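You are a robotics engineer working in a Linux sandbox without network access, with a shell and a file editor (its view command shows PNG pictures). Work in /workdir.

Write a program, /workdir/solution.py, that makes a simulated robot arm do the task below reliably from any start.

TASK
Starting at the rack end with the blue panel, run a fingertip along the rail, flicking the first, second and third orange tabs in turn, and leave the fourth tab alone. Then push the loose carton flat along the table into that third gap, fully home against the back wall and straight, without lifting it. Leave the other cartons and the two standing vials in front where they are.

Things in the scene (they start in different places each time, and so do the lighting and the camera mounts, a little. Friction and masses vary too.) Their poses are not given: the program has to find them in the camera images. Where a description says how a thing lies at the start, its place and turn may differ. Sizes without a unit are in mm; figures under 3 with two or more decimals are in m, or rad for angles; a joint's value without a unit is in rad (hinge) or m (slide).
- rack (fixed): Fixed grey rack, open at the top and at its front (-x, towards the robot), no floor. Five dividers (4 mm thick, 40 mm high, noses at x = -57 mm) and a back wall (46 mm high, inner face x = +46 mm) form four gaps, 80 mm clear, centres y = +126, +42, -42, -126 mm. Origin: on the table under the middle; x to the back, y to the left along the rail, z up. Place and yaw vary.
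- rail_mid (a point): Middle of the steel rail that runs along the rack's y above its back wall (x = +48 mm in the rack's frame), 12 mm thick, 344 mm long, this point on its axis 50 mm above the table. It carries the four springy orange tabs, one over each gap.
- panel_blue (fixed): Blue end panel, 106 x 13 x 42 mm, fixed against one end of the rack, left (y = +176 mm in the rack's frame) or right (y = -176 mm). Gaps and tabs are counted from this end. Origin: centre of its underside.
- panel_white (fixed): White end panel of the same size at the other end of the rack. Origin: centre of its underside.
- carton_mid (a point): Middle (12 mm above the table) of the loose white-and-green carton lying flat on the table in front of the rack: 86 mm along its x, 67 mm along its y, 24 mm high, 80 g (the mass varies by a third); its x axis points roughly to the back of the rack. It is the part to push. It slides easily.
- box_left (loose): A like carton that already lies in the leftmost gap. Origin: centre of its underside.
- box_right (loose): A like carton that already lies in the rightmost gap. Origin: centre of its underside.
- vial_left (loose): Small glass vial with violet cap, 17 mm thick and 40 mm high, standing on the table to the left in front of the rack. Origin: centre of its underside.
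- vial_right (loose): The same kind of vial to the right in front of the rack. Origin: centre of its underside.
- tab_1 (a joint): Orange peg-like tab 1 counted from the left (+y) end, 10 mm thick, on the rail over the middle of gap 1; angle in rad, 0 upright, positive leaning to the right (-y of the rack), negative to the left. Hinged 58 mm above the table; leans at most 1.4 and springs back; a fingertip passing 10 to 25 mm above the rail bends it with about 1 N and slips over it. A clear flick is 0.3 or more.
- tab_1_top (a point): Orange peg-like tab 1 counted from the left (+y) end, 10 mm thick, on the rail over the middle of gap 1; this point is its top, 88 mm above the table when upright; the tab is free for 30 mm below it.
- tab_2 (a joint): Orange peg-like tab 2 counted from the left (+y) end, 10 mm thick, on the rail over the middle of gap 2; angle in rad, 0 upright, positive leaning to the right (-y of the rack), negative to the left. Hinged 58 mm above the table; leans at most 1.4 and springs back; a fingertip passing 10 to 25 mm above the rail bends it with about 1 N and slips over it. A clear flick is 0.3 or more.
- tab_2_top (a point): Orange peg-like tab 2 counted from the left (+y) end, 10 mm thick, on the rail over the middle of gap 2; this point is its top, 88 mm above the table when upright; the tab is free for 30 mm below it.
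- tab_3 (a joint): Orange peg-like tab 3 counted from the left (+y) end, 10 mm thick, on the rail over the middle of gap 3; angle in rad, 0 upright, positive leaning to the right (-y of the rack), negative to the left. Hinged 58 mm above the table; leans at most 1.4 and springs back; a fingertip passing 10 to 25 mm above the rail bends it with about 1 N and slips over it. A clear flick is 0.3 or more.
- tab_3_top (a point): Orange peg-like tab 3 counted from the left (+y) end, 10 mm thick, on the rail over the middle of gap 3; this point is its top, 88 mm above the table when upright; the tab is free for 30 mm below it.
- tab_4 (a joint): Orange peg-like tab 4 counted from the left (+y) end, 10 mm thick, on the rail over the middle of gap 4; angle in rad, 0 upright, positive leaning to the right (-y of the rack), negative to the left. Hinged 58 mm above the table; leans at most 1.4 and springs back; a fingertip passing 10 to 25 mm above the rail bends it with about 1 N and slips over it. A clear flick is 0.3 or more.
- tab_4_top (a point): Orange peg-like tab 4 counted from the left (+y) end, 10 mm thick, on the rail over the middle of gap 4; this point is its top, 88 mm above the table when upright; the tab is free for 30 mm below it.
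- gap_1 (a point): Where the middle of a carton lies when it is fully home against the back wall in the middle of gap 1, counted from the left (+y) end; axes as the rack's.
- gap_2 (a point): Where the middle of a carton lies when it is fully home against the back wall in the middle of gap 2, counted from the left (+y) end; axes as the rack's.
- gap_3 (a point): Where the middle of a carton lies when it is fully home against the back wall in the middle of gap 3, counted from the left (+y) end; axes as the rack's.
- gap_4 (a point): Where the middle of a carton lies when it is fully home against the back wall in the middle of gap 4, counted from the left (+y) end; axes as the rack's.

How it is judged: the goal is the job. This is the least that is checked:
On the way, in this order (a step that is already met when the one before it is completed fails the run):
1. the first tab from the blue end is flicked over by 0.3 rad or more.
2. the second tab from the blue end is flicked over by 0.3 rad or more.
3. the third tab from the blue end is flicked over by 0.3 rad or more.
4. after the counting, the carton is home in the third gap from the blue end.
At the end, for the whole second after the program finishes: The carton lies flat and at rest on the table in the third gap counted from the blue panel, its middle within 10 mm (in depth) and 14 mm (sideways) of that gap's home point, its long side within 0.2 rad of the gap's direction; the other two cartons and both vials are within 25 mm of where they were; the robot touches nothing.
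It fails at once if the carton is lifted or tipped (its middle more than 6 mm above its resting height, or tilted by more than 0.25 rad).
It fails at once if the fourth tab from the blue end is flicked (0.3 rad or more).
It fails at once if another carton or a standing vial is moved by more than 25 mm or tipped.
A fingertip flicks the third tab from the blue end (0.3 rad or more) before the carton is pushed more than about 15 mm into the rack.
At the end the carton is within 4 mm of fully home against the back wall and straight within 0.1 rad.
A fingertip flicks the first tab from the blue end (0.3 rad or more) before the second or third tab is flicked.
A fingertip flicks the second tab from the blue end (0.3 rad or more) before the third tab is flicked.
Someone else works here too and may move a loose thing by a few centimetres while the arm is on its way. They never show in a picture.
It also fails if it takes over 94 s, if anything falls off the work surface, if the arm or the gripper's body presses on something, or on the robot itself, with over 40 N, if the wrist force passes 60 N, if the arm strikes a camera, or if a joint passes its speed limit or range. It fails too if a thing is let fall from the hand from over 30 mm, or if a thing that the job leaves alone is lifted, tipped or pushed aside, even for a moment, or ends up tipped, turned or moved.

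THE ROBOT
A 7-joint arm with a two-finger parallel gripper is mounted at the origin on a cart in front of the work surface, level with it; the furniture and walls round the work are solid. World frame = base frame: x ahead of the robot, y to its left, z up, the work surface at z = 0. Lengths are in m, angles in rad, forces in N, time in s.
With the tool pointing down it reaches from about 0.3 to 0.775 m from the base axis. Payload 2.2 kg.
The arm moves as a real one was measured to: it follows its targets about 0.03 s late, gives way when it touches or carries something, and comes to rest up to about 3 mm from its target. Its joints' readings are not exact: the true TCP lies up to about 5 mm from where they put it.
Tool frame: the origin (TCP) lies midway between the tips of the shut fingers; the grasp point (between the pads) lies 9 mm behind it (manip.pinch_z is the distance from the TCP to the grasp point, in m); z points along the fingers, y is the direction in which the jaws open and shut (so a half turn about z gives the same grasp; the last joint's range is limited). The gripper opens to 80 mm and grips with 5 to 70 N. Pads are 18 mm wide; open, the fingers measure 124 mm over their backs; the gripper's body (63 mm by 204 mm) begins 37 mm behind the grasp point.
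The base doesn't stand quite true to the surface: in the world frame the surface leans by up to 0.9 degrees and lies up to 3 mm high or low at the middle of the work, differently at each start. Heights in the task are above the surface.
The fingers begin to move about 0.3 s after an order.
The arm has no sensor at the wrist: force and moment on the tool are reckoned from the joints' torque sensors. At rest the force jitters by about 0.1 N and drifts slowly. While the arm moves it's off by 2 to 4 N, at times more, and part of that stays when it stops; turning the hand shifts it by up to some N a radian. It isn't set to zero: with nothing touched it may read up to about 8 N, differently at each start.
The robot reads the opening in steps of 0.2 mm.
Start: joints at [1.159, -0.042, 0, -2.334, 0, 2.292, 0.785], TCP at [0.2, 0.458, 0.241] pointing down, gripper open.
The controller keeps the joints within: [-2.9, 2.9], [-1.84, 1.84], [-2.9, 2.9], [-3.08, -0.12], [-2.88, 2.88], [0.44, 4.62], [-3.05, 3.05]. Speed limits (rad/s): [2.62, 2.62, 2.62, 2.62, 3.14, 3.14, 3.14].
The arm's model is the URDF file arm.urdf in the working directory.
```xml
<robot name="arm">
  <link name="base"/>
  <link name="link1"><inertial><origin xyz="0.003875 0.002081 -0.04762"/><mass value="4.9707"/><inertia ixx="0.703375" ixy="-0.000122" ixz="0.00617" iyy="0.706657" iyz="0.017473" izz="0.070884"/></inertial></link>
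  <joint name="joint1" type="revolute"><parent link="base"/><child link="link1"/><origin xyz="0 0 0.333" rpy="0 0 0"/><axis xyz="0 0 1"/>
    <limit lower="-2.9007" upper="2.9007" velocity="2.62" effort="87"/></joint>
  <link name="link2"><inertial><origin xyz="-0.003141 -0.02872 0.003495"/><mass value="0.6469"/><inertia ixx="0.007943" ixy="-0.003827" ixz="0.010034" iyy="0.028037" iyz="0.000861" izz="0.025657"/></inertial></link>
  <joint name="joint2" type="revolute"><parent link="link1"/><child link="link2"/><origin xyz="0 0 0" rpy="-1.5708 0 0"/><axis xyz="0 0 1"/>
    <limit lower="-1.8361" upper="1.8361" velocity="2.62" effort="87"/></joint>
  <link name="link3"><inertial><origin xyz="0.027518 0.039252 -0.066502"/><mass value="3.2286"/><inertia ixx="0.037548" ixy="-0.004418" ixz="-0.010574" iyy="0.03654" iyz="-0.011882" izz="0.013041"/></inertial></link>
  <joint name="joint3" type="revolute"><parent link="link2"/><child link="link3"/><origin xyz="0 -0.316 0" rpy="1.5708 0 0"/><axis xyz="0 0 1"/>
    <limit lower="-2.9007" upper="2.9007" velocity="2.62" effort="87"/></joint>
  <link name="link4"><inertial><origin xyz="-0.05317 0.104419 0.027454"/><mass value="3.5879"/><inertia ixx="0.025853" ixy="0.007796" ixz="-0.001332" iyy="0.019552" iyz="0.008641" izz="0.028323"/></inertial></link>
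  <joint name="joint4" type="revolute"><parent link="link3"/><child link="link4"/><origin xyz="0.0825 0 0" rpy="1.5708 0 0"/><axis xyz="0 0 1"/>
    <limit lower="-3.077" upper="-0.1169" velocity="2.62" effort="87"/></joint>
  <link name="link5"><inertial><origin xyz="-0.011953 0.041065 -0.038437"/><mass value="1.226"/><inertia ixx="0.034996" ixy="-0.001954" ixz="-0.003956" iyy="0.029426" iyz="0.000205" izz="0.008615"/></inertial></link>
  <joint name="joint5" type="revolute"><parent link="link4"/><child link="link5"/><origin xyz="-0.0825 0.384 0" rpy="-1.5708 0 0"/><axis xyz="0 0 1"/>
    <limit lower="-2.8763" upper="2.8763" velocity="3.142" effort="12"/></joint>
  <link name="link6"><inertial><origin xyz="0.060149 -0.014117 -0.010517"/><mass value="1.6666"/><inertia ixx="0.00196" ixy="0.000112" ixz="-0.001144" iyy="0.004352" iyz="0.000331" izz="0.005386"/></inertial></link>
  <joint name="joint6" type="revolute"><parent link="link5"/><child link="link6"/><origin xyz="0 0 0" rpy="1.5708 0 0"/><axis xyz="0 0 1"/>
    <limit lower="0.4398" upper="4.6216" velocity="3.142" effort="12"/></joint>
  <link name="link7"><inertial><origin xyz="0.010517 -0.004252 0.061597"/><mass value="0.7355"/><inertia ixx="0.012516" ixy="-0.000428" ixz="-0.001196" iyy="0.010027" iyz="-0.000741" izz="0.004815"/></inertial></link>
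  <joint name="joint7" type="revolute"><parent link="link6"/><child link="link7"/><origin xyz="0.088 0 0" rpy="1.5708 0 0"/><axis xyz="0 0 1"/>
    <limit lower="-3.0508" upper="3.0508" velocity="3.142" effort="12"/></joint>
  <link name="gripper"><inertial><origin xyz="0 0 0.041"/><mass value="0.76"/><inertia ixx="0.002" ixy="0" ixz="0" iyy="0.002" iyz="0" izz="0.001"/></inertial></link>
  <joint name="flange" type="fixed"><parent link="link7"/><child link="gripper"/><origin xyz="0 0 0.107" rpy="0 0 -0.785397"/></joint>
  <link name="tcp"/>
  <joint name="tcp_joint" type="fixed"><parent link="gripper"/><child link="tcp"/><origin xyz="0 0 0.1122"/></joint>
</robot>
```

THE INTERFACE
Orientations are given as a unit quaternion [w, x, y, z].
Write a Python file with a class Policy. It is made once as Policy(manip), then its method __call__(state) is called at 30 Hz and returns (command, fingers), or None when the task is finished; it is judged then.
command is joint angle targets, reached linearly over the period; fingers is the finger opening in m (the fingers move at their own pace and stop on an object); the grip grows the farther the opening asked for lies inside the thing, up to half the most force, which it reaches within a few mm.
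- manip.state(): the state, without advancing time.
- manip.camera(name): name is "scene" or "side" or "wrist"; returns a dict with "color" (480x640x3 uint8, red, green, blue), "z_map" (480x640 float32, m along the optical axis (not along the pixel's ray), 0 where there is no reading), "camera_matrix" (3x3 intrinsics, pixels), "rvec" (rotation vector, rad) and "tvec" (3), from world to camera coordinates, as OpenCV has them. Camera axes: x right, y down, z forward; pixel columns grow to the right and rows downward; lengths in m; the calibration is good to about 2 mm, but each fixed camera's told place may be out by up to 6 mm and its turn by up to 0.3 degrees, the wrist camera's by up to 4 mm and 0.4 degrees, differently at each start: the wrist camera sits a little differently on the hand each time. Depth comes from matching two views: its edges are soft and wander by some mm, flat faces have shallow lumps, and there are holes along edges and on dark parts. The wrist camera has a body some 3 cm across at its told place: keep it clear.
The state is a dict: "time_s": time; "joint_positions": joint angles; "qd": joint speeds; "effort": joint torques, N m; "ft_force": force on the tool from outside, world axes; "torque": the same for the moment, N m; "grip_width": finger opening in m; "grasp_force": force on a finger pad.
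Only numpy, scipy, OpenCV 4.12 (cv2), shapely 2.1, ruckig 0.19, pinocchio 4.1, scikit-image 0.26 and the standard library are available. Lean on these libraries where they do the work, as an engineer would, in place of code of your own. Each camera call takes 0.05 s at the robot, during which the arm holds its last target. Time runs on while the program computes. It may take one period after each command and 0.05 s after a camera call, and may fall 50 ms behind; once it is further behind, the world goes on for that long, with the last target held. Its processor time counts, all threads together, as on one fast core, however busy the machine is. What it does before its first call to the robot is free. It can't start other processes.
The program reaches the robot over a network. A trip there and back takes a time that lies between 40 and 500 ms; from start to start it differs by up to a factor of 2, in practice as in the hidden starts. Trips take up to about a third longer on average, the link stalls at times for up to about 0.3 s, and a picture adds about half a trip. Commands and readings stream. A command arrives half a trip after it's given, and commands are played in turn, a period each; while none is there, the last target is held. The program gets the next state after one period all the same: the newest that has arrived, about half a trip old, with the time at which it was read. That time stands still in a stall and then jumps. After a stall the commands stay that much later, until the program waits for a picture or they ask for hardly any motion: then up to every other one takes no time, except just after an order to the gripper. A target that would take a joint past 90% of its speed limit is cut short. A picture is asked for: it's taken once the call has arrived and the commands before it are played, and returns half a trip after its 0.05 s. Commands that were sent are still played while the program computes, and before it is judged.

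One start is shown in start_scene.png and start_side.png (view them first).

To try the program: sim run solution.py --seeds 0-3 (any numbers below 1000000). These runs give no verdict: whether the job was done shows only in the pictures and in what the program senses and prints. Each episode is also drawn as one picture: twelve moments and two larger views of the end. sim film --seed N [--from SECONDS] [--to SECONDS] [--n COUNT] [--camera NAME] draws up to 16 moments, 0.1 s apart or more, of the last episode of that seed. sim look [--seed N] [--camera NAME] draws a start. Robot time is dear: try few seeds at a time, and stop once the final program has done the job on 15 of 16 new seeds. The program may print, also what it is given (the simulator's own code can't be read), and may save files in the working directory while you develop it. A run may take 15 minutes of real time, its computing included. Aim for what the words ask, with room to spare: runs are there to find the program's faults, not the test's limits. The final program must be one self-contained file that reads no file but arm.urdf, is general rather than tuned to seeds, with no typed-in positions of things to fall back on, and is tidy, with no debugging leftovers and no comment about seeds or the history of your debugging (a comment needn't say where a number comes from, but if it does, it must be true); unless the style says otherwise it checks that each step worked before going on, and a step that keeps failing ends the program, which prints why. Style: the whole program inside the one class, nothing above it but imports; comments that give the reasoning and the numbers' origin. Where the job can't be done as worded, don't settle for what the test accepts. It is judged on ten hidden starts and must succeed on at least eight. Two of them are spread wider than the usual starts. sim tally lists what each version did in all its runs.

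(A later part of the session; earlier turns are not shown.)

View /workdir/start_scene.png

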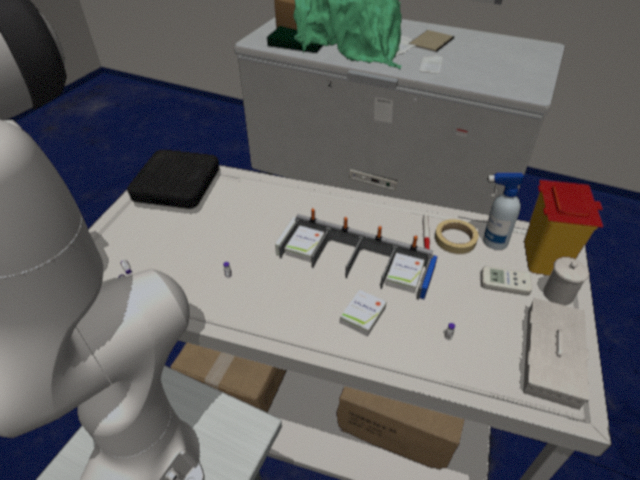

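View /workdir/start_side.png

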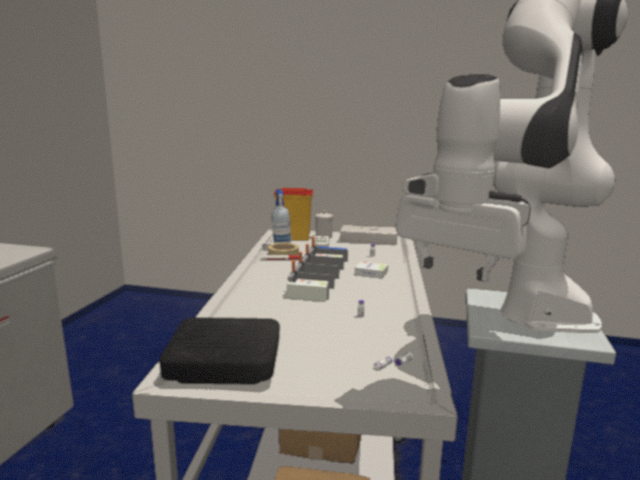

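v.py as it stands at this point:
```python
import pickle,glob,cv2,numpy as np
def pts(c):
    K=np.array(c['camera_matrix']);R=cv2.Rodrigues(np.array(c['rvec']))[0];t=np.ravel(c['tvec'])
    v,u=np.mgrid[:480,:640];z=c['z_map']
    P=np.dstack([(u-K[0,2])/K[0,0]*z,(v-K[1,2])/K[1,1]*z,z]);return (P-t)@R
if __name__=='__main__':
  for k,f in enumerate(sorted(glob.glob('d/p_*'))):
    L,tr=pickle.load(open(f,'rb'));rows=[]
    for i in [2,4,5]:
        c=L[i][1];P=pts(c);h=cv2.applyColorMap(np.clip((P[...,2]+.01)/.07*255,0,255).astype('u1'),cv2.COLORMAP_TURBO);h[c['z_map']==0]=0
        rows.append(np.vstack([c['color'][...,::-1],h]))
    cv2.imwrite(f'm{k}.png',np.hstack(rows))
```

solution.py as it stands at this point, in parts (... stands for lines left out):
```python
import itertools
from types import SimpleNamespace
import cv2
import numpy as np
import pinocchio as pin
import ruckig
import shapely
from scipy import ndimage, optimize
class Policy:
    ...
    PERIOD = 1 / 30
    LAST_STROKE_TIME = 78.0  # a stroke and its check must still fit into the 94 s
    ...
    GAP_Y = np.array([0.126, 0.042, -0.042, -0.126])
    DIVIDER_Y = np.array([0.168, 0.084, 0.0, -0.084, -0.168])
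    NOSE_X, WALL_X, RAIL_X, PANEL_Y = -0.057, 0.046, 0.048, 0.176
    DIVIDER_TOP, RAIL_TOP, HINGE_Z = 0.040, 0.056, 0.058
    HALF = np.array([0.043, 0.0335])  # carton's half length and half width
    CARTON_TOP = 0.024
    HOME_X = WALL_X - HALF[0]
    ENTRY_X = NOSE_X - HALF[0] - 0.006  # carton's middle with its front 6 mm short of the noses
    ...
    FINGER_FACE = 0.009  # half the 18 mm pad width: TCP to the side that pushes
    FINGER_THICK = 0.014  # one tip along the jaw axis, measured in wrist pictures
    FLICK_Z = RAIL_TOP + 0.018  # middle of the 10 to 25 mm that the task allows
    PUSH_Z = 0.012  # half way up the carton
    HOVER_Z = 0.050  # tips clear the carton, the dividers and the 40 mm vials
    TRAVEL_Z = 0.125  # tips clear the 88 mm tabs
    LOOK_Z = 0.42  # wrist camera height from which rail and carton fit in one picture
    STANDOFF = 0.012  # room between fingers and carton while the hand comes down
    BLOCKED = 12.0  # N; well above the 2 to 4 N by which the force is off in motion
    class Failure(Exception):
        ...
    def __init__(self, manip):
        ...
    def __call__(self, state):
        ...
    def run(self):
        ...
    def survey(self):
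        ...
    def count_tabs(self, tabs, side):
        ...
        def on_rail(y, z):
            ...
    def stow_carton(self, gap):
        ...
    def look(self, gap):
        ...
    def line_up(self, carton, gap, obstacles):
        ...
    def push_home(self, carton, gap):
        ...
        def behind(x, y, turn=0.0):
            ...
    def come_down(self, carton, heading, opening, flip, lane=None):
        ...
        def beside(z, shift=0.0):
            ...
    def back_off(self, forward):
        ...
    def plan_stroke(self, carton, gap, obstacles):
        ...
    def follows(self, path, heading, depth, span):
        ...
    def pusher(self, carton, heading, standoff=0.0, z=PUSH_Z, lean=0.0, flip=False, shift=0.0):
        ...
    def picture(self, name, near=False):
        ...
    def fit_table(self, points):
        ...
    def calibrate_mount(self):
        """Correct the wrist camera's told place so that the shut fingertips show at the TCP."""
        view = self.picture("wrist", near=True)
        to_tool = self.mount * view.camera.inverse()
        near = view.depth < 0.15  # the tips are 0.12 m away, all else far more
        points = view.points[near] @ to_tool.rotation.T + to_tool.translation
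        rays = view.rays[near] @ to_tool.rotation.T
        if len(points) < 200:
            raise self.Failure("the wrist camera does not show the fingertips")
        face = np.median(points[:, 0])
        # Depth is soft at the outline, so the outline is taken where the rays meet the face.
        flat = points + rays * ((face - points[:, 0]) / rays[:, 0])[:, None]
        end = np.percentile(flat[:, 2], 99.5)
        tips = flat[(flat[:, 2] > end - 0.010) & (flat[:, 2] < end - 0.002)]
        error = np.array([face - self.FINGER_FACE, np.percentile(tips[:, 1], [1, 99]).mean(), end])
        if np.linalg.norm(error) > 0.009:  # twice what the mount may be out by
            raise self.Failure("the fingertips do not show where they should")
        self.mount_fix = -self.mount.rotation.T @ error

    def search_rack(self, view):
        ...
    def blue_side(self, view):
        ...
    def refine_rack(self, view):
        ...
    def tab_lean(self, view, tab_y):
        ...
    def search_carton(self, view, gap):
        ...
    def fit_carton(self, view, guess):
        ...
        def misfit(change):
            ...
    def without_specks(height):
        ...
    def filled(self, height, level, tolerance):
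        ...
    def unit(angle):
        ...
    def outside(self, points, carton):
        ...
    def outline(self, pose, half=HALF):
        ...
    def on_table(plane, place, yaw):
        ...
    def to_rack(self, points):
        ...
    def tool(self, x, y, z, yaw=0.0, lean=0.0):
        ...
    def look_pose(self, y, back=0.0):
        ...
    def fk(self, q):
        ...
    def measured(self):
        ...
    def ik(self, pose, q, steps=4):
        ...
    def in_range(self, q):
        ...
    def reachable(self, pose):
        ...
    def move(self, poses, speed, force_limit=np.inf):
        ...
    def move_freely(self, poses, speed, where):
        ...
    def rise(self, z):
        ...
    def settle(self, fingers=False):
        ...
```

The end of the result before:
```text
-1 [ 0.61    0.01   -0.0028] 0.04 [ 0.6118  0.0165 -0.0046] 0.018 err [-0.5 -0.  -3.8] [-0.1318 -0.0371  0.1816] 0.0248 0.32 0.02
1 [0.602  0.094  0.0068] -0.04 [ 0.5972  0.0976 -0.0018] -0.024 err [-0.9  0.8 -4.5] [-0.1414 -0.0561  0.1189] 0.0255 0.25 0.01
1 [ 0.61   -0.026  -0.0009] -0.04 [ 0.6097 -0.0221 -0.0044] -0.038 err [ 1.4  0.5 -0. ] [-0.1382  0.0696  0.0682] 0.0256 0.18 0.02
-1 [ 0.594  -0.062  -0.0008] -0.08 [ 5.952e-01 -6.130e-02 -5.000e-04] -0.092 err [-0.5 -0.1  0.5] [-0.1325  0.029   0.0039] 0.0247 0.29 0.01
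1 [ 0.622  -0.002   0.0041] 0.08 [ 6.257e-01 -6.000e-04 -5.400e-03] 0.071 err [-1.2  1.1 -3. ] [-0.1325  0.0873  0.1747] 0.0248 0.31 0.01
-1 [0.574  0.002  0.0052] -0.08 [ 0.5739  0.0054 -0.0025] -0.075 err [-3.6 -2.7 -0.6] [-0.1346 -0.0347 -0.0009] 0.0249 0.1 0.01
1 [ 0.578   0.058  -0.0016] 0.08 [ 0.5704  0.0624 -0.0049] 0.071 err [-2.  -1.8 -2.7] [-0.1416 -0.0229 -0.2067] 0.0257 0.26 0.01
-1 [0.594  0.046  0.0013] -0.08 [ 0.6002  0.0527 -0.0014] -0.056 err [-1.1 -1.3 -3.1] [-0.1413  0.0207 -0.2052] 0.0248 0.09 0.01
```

```bash
cd /workdir; cat > v4.py <<'E'
from v import *
np.set_printoptions(linewidth=200)
for f in sorted(glob.glob('d/s_*'))[:8]:
    L,tr=pickle.load(open(f,'rb'));c=L[1][1];z=c['z_map'];g=c['color'].mean(2)
    near=(z>0)&(z<.15);r=np.where(near.sum(1)>60)[0][0];cols=np.where(near[r+8])[0];u=int(cols.mean())
    print(r,g[r-8:r+5,u-25:u+25].mean(1).round(0),(np.median(z[r-8:r+5,u-25:u+25],1)*1e3).round(0))
E
python v4.py
```

```text
422 [128. 128. 128. 129. 128. 110.  67.  40.  24.  14.  15.  16.  16.] [406. 406. 406. 406. 402. 361.   0.   0. 131. 114. 108. 107. 107.]
427 [68. 68. 68. 68. 68. 69. 68. 57. 30. 10.  9. 11. 12.] [397. 398. 397. 398. 397. 391.   0.   0.   0. 112. 108. 106. 106.]
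402 [82. 82. 82. 82. 83. 83. 77. 55. 24. 10. 12. 12. 13.] [405. 405. 405. 405. 399. 351.   0.   0. 116. 112. 110. 109. 109.]
408 [67. 68. 68. 68. 69. 70. 61. 35. 18. 18. 19. 19. 19.] [402. 402. 402. 402. 398. 367.   0.   0. 137. 118. 113. 111. 111.]
422 [99. 99. 99. 99. 99. 99. 96. 75. 36. 15. 17. 18. 18.] [405. 405. 405. 405. 404. 395.   0.   0. 135. 117. 110. 108. 107.]
424 [65. 65. 65. 66. 66. 65. 56. 31. 14. 13. 14. 15. 15.] [403. 403. 403. 403. 401. 381.   0.   0. 117. 114. 112. 111. 110.]
425 [128. 128. 128. 128. 129. 126. 105.  57.  16.  10.  14.  15.  15.] [405. 405. 405. 404. 395.   0.   0.   0. 114. 111. 109. 108. 108.]
422 [63. 63. 63. 64. 66. 66. 57. 33. 11.  9. 11. 12. 11.] [402. 402. 402. 401. 395.   0.   0.   0. 123. 111. 108. 108. 107.]
```

```bash
cd /workdir; python - <<'E'
s=open('solution.py').read()
s=s.replace("end = np.percentile(flat[:, 2], 99.5)","end = np.percentile(flat[:, 2], 99.5) + 0.001  # the outermost pixels have no depth")
open('solution.py','w').write(s)
E
cat > mkdev.sh <<'E'
cp solution.py dev.py; cat >> dev.py <<'F'

import pickle,time
Base=Policy
class Policy(Base):
    def __init__(s,m):
        s.log=[];s.tr=[]
        class W:
            def camera(_,n):
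                c=m.camera(n); s.log.append((n,c,s.state['time_s'],s.rack and s.rack.homogeneous.copy(),s.mount_fix.copy())); return c
        Base.__init__(s,W())
    def say(s,*a): print('  [%.1f]'%s.state['time_s'],*a)
    def __call__(s,st):
        r=Base.__call__(s,st)
        s.tr.append((st,s.q.copy()))
        if r is None:
            n='d/r_%d.pkl'%(time.time()*1000%1e9); s.say(n,'mount',(-s.mount.rotation@s.mount_fix*1e3).round(1),'rack',s.rack.translation.round(3),s.rack.rotation[1,0].round(2))
            pickle.dump((s.log,s.tr,s.rack.homogeneous),open(n,'wb'))
        return r
    def plan_stroke(s,*a):
        t=time.process_time();r=Base.plan_stroke(s,*a); s.say('plan',round(r[0],2),r[2][0].round(3),r[2][-1].round(3),round(time.process_time()-t,2)); return r
    def come_down(s,*a):
        r=yield from Base.come_down(s,*a); s.say('down flip',a[3],'shift',None if r is None else (r*1e3).round(1)); return r
    def back_off(s,f):
        s.say('end: cmd',(s.to_rack(s.pose.translation)*1e3).round(1),'meas',(s.to_rack(s.measured().translation)*1e3).round(1),s.state['ft_force'].round(1))
        yield from Base.back_off(s,f)
F
E
sh mkdev.sh; sim run dev.py --seeds 3-4
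```

```text
seed 3: ran (43.7 s, 0.23 s of it while the program computed)
  peaks (forces smoothed over 0.04 s; joint_speed as a share of its limit): {'wrist_N': 5.73, 'joint_speed': 0.61}
  printed:
    Tab 1 bent by 0.92 rad.
    Tab 2 bent by 0.92 rad.
    Tab 3 bent by 0.90 rad.
    Carton 135.9 mm from home, -78.5 mm sideways, turned 0.171 rad.
      [14.7] plan 1.57 [-0.133 -0.036  0.171] [-0.133  0.042  0.   ] 0.01
      [19.7] down flip False shift [-0.2  0.  -1. ]
      [22.9] end: cmd [-133.7    0.3   12.1] meas [-132.9   -0.5   10.8] [1.4 0.2 0.4]
    Carton 135.8 mm from home, -0.3 mm sideways, turned 0.002 rad.
      [30.9] down flip False shift [ 0.6  0.2 -1.3]
      [39.0] end: cmd [-41.3  42.2   8.9] meas [-44.5  41.8   9.1] [-3.8 -1.9  3.4]
    Carton -1.5 mm from home, 0.6 mm sideways, turned 0.004 rad.
    Done: the carton is home.
      [42.3] d/r_217706046.pkl mount [-0.5 -0.  -2.8] rack [ 0.612  0.017 -0.003] 0.03
seed 4: ran (43.3 s, 0.33 s of it while the program computed)
  peaks (forces smoothed over 0.04 s; joint_speed as a share of its limit): {'wrist_N': 7.47, 'joint_speed': 0.66}
  printed:
    Tab 1 bent by 0.95 rad.
    Tab 2 bent by 0.94 rad.
    Tab 3 bent by 0.91 rad.
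    Carton 135.4 mm from home, -12.8 mm sideways, turned 0.005 rad.
      [15.1] plan 1.57 [-0.132  0.029  0.005] [-0.132  0.042  0.   ] 0.01
      [20.1] down flip False shift [-0.8  0.7 -2. ]
      [21.8] end: cmd [-133.6    1.1   10. ] meas [-132.8   -0.2    9.9] [-4.  -1.3  1.3]
    Carton 136.1 mm from home, 0.4 mm sideways, turned 0.008 rad.
      [29.9] down flip False shift [ 0.7  0.8 -2.1]
      [38.2] end: cmd [-41.1  42.8   8.1] meas [-44.3  42.6   8.3] [-7.   4.3 -1.4]
    Carton -2.0 mm from home, 0.7 mm sideways, turned -0.007 rad.
    Done: the carton is home.
      [41.8] d/r_217706184.pkl mount [-0.5 -0.2  1.5] rack [ 0.595 -0.062  0.001] -0.09
seed 3 drawn, picture: /workdir/pics/film_12_3.png
seed 4 drawn, picture: /workdir/pics/film_12_4.png
2 run
```

View /workdir/pics/film_12_3.png

```bash
cd /workdir; cat > show.py <<'E'
import pickle,sys,cv2,numpy as np
L,tr,R=pickle.load(open(sys.argv[1],'rb'))
I=[l[1]['color'][...,::-1].copy() for l in L[2:]]
for i,l in zip(I,L[2:]): cv2.putText(i,'%.1f'%l[2],(5,20),0,.7,(0,255,255),2)
while len(I)%3: I.append(I[0]*0)
cv2.imwrite('m0.png',cv2.resize(np.vstack([np.hstack(I[k:k+3]) for k in range(0,len(I),3)]),None,fx=.85,fy=.85))
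E
python show.py d/r_217706046.pkl; cat > tr.py <<'E'
import pickle,sys,numpy as np
from solution import Policy
p=Policy(None);L,tr,R=pickle.load(open(sys.argv[1],'rb'));Ri=np.linalg.inv(R)
f=lambda q:((Ri@p.fk(np.array(q)).homogeneous)[:3,3]*1e3).round(1)
for st,q in tr[::int(sys.argv[4])]:
    if float(sys.argv[2])<st['time_s']<float(sys.argv[3]): print('%.2f'%st['time_s'],f(q),f(st['joint_positions']),st['ft_force'].round(1))
E
python tr.py d/r_217706046.pkl 30 40 5; python tr.py d/r_217706046.pkl 5 12 6
```

View /workdir/m0.png

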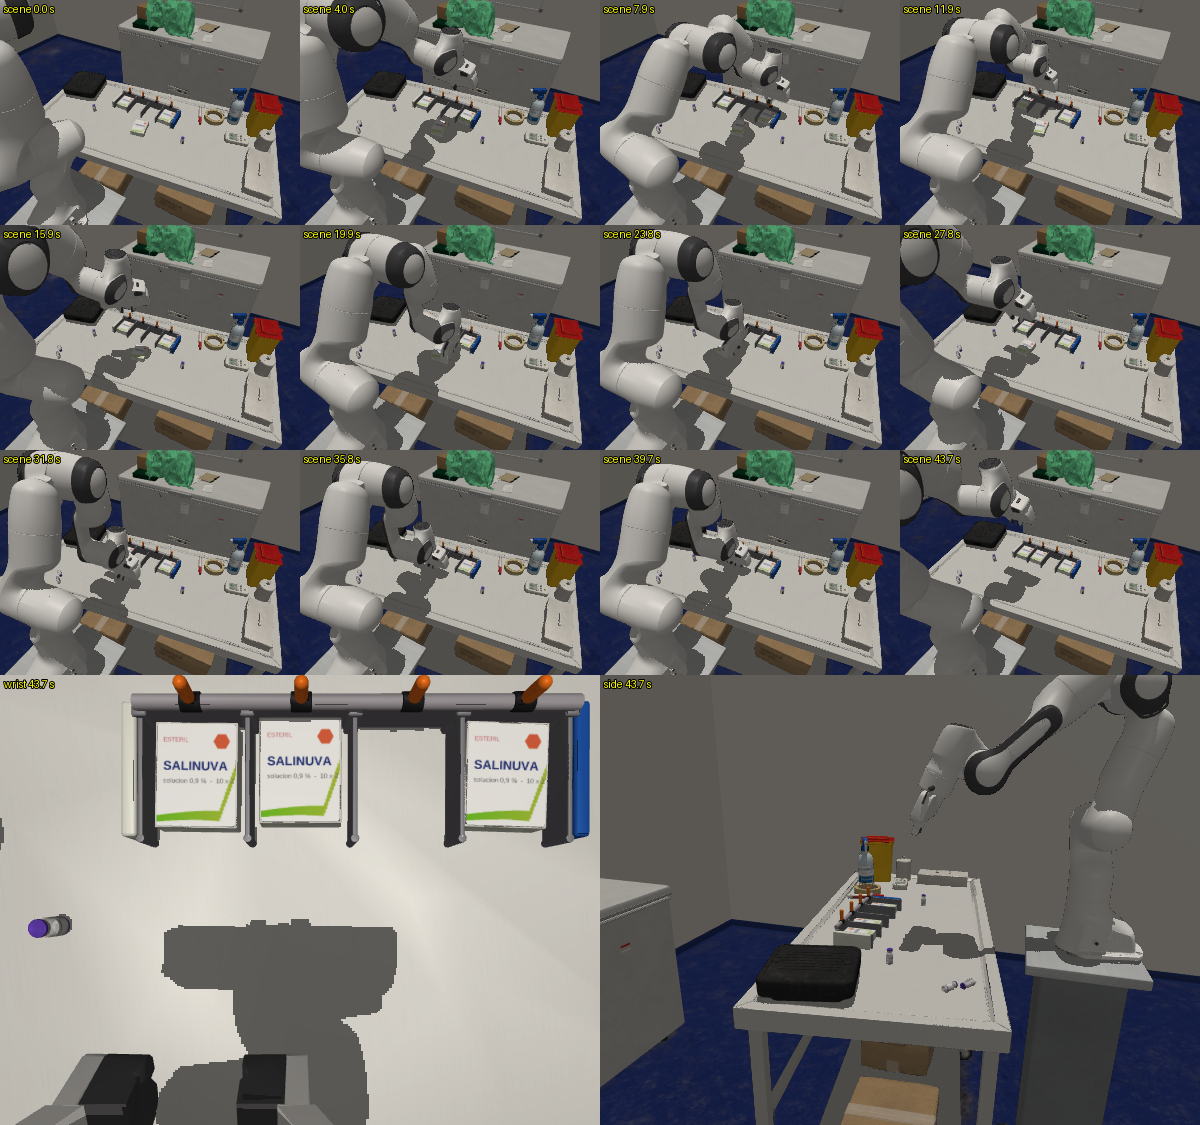

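```text
30.02 [-196.8   42.1   37.3] [-197.9   41.6   47.5] [ 1.2 -0.7  1.8]
30.18 [-196.7   42.1   29. ] [-198.2   41.6   40.2] [ 1.  -1.5  1.6]
30.33 [-196.6   42.2   20.6] [-197.9   41.7   32. ] [ 1.8 -2.2 -0.3]
30.52 [-196.5   42.2   13.7] [-197.8   41.7   23.3] [ 1.1 -1.8 -0.7]
30.69 [-196.4   42.3   10.7] [-197.6   41.8   14.9] [ 1.2 -1.7 -0.2]
30.85 [-196.4   42.3   10.5] [-197.3   41.8   10.9] [ 0.8 -1.3  0.4]
31.02 [-195.5   42.3   10.5] [-197.1   41.9   10.6] [ 1.  -1.1  0.9]
31.18 [-191.5   42.3   10.5] [-196.8   41.9   10.7] [ 1.2 -1.2  0.8]
31.33 [-185.1   42.3   10.5] [-194.2   41.9   11.1] [ 0.9 -1.4  0.6]
31.52 [-178.4   42.4   10.5] [-187.7   42.1   10.9] [ 0.8 -1.   0.1]
31.68 [-171.8   42.5   10.4] [-181.1   42.3   10.9] [ 0.5 -1.6  0.6]
31.85 [-165.1   42.6   10.4] [-174.5   42.5   10.9] [ 0.4 -2.4  1.2]
32.02 [-159.9   42.7   10.4] [-167.8   42.6   10.9] [ 1.5 -0.8  0.5]
32.18 [-157.8   42.7   10.4] [-161.7   42.8   10.9] [ 1.4 -0.7 -0.1]
32.35 [-157.6   42.7   10.4] [-158.6   42.8   10.7] [ 0.4 -1.4 -0.4]
32.52 [-157.2   42.7   10.4] [-158.3   42.8   10.7] [ 0.2 -1.5 -0.2]
32.69 [-155.4   42.8   10.4] [-158.3   42.8   10.7] [ 0.1 -1.5 -0.4]
32.86 [-152.5   42.8   10.4] [-157.    42.7   10.7] [ 0.6 -1.7 -0.2]
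33.01 [-149.5   42.8   10.4] [-154.4   42.7   10.8] [ 0.6 -1.   0.5]
33.18 [-146.5   42.8   10.4] [-151.4   42.7   10.8] [ 0.9 -0.7  0.4]
33.36 [-143.5   42.8   10.4] [-148.3   42.7   10.8] [ 0.9 -1.   0.6]
33.52 [-140.6   42.8   10.4] [-145.4   42.8   10.8] [ 0.8 -1.4 -0.1]
33.69 [-138.4   42.8   10.4] [-142.3   42.8   10.8] [ 0.1 -0.6 -0.5]
33.85 [-137.6   42.8   10.4] [-139.7   42.8   10.8] [ 0.5 -0.7 -0.5]
34.02 [-137.6   42.8   10.4] [-138.5   42.7   10.7] [ 0.4 -0.7 -0.2]
34.18 [-136.    42.8   10.4] [-138.5   42.7   10.7] [ 0.6 -0.7 -0.4]
34.36 [-130.7   42.8   10.2] [-138.    42.7   10.8] [ 0.7 -0.4 -0.7]
34.52 [-123.4   42.8    9.9] [-133.3   42.5   10.9] [ 1.6 -0.3 -1. ]
34.68 [-115.9   42.8    9.6] [-126.6   42.6   10.7] [ 1.1 -1.4 -1.2]
34.84 [-108.4   42.8    9.3] [-119.5   42.6   10.3] [ 2.  -1.2  0.5]
35.01 [-100.9   42.8    9.1] [-112.    42.5   10.1] [ 0.6 -2.4 -0.6]
35.17 [-93.4  42.8   8.8] [-104.5   42.5    9.8] [ 1.  -1.4  0.2]
35.36 [-85.9  42.8   8.6] [-96.3  42.5   9.5] [ 0.4 -1.8  1.4]
35.51 [-78.4  42.8   8.6] [-90.1  42.5   8.9] [-0.3 -1.9  1.2]
35.68 [-70.9  42.8   8.6] [-81.8  42.6   9. ] [ 1.9 -2.4  1.6]
35.84 [-63.4  42.9   8.6] [-74.9  42.9   8.9] [ 2.3 -1.8  1.2]
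36.02 [-56.9  42.9   8.6] [-66.6  43.    8.9] [ 1.2 -1.2  0.3]
36.19 [-53.8  42.9   8.6] [-59.4  42.7   8.9] [ 0.5 -1.5  0.3]
36.33 [-53.4  42.9   8.6] [-55.3  42.6   8.9] [ 0.1 -1.3  0.6]
36.52 [-53.4  42.9   8.6] [-54.2  42.6   8.8] [-0.3 -0.9  0.9]
36.68 [-53.1  42.9   8.6] [-54.3  42.6   8.8] [-0.1 -0.8  0.9]
36.86 [-52.3  42.9   8.6] [-54.2  42.6   8.8] [-0.2 -0.9  0.9]
37.02 [-51.3  42.9   8.6] [-53.7  42.5   8.8] [ 0.1 -0.6  0.9]
37.18 [-50.3  42.9   8.6] [-52.7  42.4   8.8] [ 0.6 -0.6  1.1]
37.34 [-49.3  42.9   8.6] [-51.7  42.4   8.8] [ 0.5 -0.7  1.8]
37.52 [-48.3  42.9   8.6] [-50.7  42.4   8.8] [ 1.2 -0.8  1.5]
37.67 [-47.3  42.9   8.6] [-49.7  42.4   8.8] [ 1.2 -0.9  1.2]
37.85 [-46.3  42.9   8.6] [-48.7  42.4   8.8] [ 0.9 -1.3  1.2]
38.02 [-45.3  42.9   8.6] [-47.7  42.4   8.8] [ 0.3 -1.   1.3]
38.18 [-44.3  42.9   8.6] [-46.7  42.4   8.8] [ 0.3 -1.2  1.2]
38.35 [-43.3  42.9   8.6] [-45.7  42.3   8.8] [ 0.7 -1.7  1.1]
38.52 [-42.4  42.9   8.6] [-45.1  42.4   8.8] [-0.5 -2.2  1.9]
38.69 [-41.7  42.9   8.6] [-44.8  42.5   8.8] [-2.  -1.9  3. ]
38.86 [-41.5  42.9   8.6] [-44.7  42.5   8.8] [-3.2 -2.1  3.1]
39.02 [-41.6  42.9   8.6] [-44.7  42.5   8.8] [-4.1 -1.9  3.6]
39.17 [-44.1  42.9   8.6] [-44.7  42.5   8.8] [-3.7 -2.   3.7]
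39.36 [-49.1  42.9   8.6] [-44.8  42.5   8.7] [-1.7 -1.7  3.5]
39.52 [-52.7  42.9   8.6] [-46.9  42.4   7.7] [ 1.5 -1.5  1.6]
39.67 [-53.2  42.9   8.6] [-51.4  42.1   6.6] [ 1.1 -1.9  2. ]
39.86 [-53.2  42.9  11.3] [-53.   42.2   7.7] [ 1.1 -2.2  2.5]
5.18 [  48.2 -174.3   92.3] [  47.2 -174.1  110. ] [ 1.8 -0.8 -0.9]
5.39 [  48.2 -174.3   79.1] [  46.7 -174.    92.1] [ 1.5 -1.4  0. ]
5.59 [  48.2 -174.3   74.7] [  46.7 -174.1   78.5] [ 2.7 -1.  -0.4]
5.79 [  48.2 -174.1   74.6] [  47.1 -174.1   73.7] [ 3.  -1.3  0.5]
5.98 [  48.2 -169.1   74.6] [  47.6 -174.2   73.9] [ 3.1 -1.4  0.3]
6.19 [  48.2 -156.8   74.6] [  48.4 -170.3   73.5] [ 3.3 -1.   0.9]
6.39 [  48.2 -142.8   74.6] [  48.7 -158.2   73.4] [ 2.3 -1.3  0.7]
6.58 [  48.2 -131.2   74.6] [  48.7 -143.9   73.5] [ 1.4 -1.   2.2]
6.78 [  48.2 -127.4   74.6] [  48.5 -133.    73.6] [ 1.4 -2.4  1.8]
7.25 [  48.2 -127.1   74.6] [  48.5 -128.4   73.8] [ 0.8 -2.6  1.5]
7.46 [  48.2 -122.1   74.6] [  48.5 -128.3   73.8] [ 0.4 -2.6  1.3]
7.67 [  48.2 -109.8   74.6] [  48.5 -126.6   73.6] [ 1.  -2.9  1.9]
7.87 [ 48.2 -95.8  74.6] [  48.6 -116.2   73.8] [ 1.6 -2.6  1.1]
8.07 [ 48.2 -81.8  74.6] [  48.8 -100.6   73.8] [ 1.2 -2.4  1.4]
8.26 [ 48.2 -67.8  74.5] [ 48.7 -88.   73.7] [ 1.1 -3.   0.3]
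8.46 [ 48.2 -54.   74.5] [ 48.6 -72.9  73.2] [ 0.8 -2.2 -0.4]
8.67 [ 48.1 -44.9  74.5] [ 48.6 -58.9  73.5] [ 1.3 -1.8  0. ]
8.87 [ 48.1 -43.3  74.5] [ 48.4 -47.9  73.4] [ 1.  -1.8 -0.7]
9.38 [ 48.1 -41.6  74.5] [ 48.5 -44.4  73.6] [ 1.5 -1.6 -0.2]
9.58 [ 48.1 -32.6  74.5] [ 48.5 -43.7  73.6] [ 1.4 -1.9 -0.1]
9.80 [ 48.1 -18.8  74.5] [ 48.6 -34.6  73.6] [ 1.6 -2.5  0.8]
9.99 [48.1 -4.8 74.5] [ 48.6 -19.4  73.8] [ 1.2 -1.7  1.9]
10.19 [48.1  9.2 74.5] [48.6 -6.3 73.7] [ 1.6 -2.3  1.2]
10.39 [48.1 23.2 74.5] [48.2  8.8 73.4] [ 0.8 -1.9 -1.2]
10.60 [48.1 35.6 74.4] [48.  22.9 73.4] [ 0.4 -1.1  0. ]
10.80 [48.1 40.5 74.4] [47.7 34.5 73.8] [ 1.5 -2.9  0.3]
11.31 [48.1 40.9 74.4] [47.5 39.6 73.8] [ 1.4 -2.8  0.4]
11.50 [48.1 45.9 74.4] [47.5 39.6 73.8] [ 1.2 -2.6  0.3]
11.71 [48.1 58.2 74.4] [47.5 43.8 74. ] [ 0.7 -3.2  0.5]
11.91 [48.1 72.2 74.4] [47.3 56.6 74.6] [ 1.7 -2.  -0.7]
```

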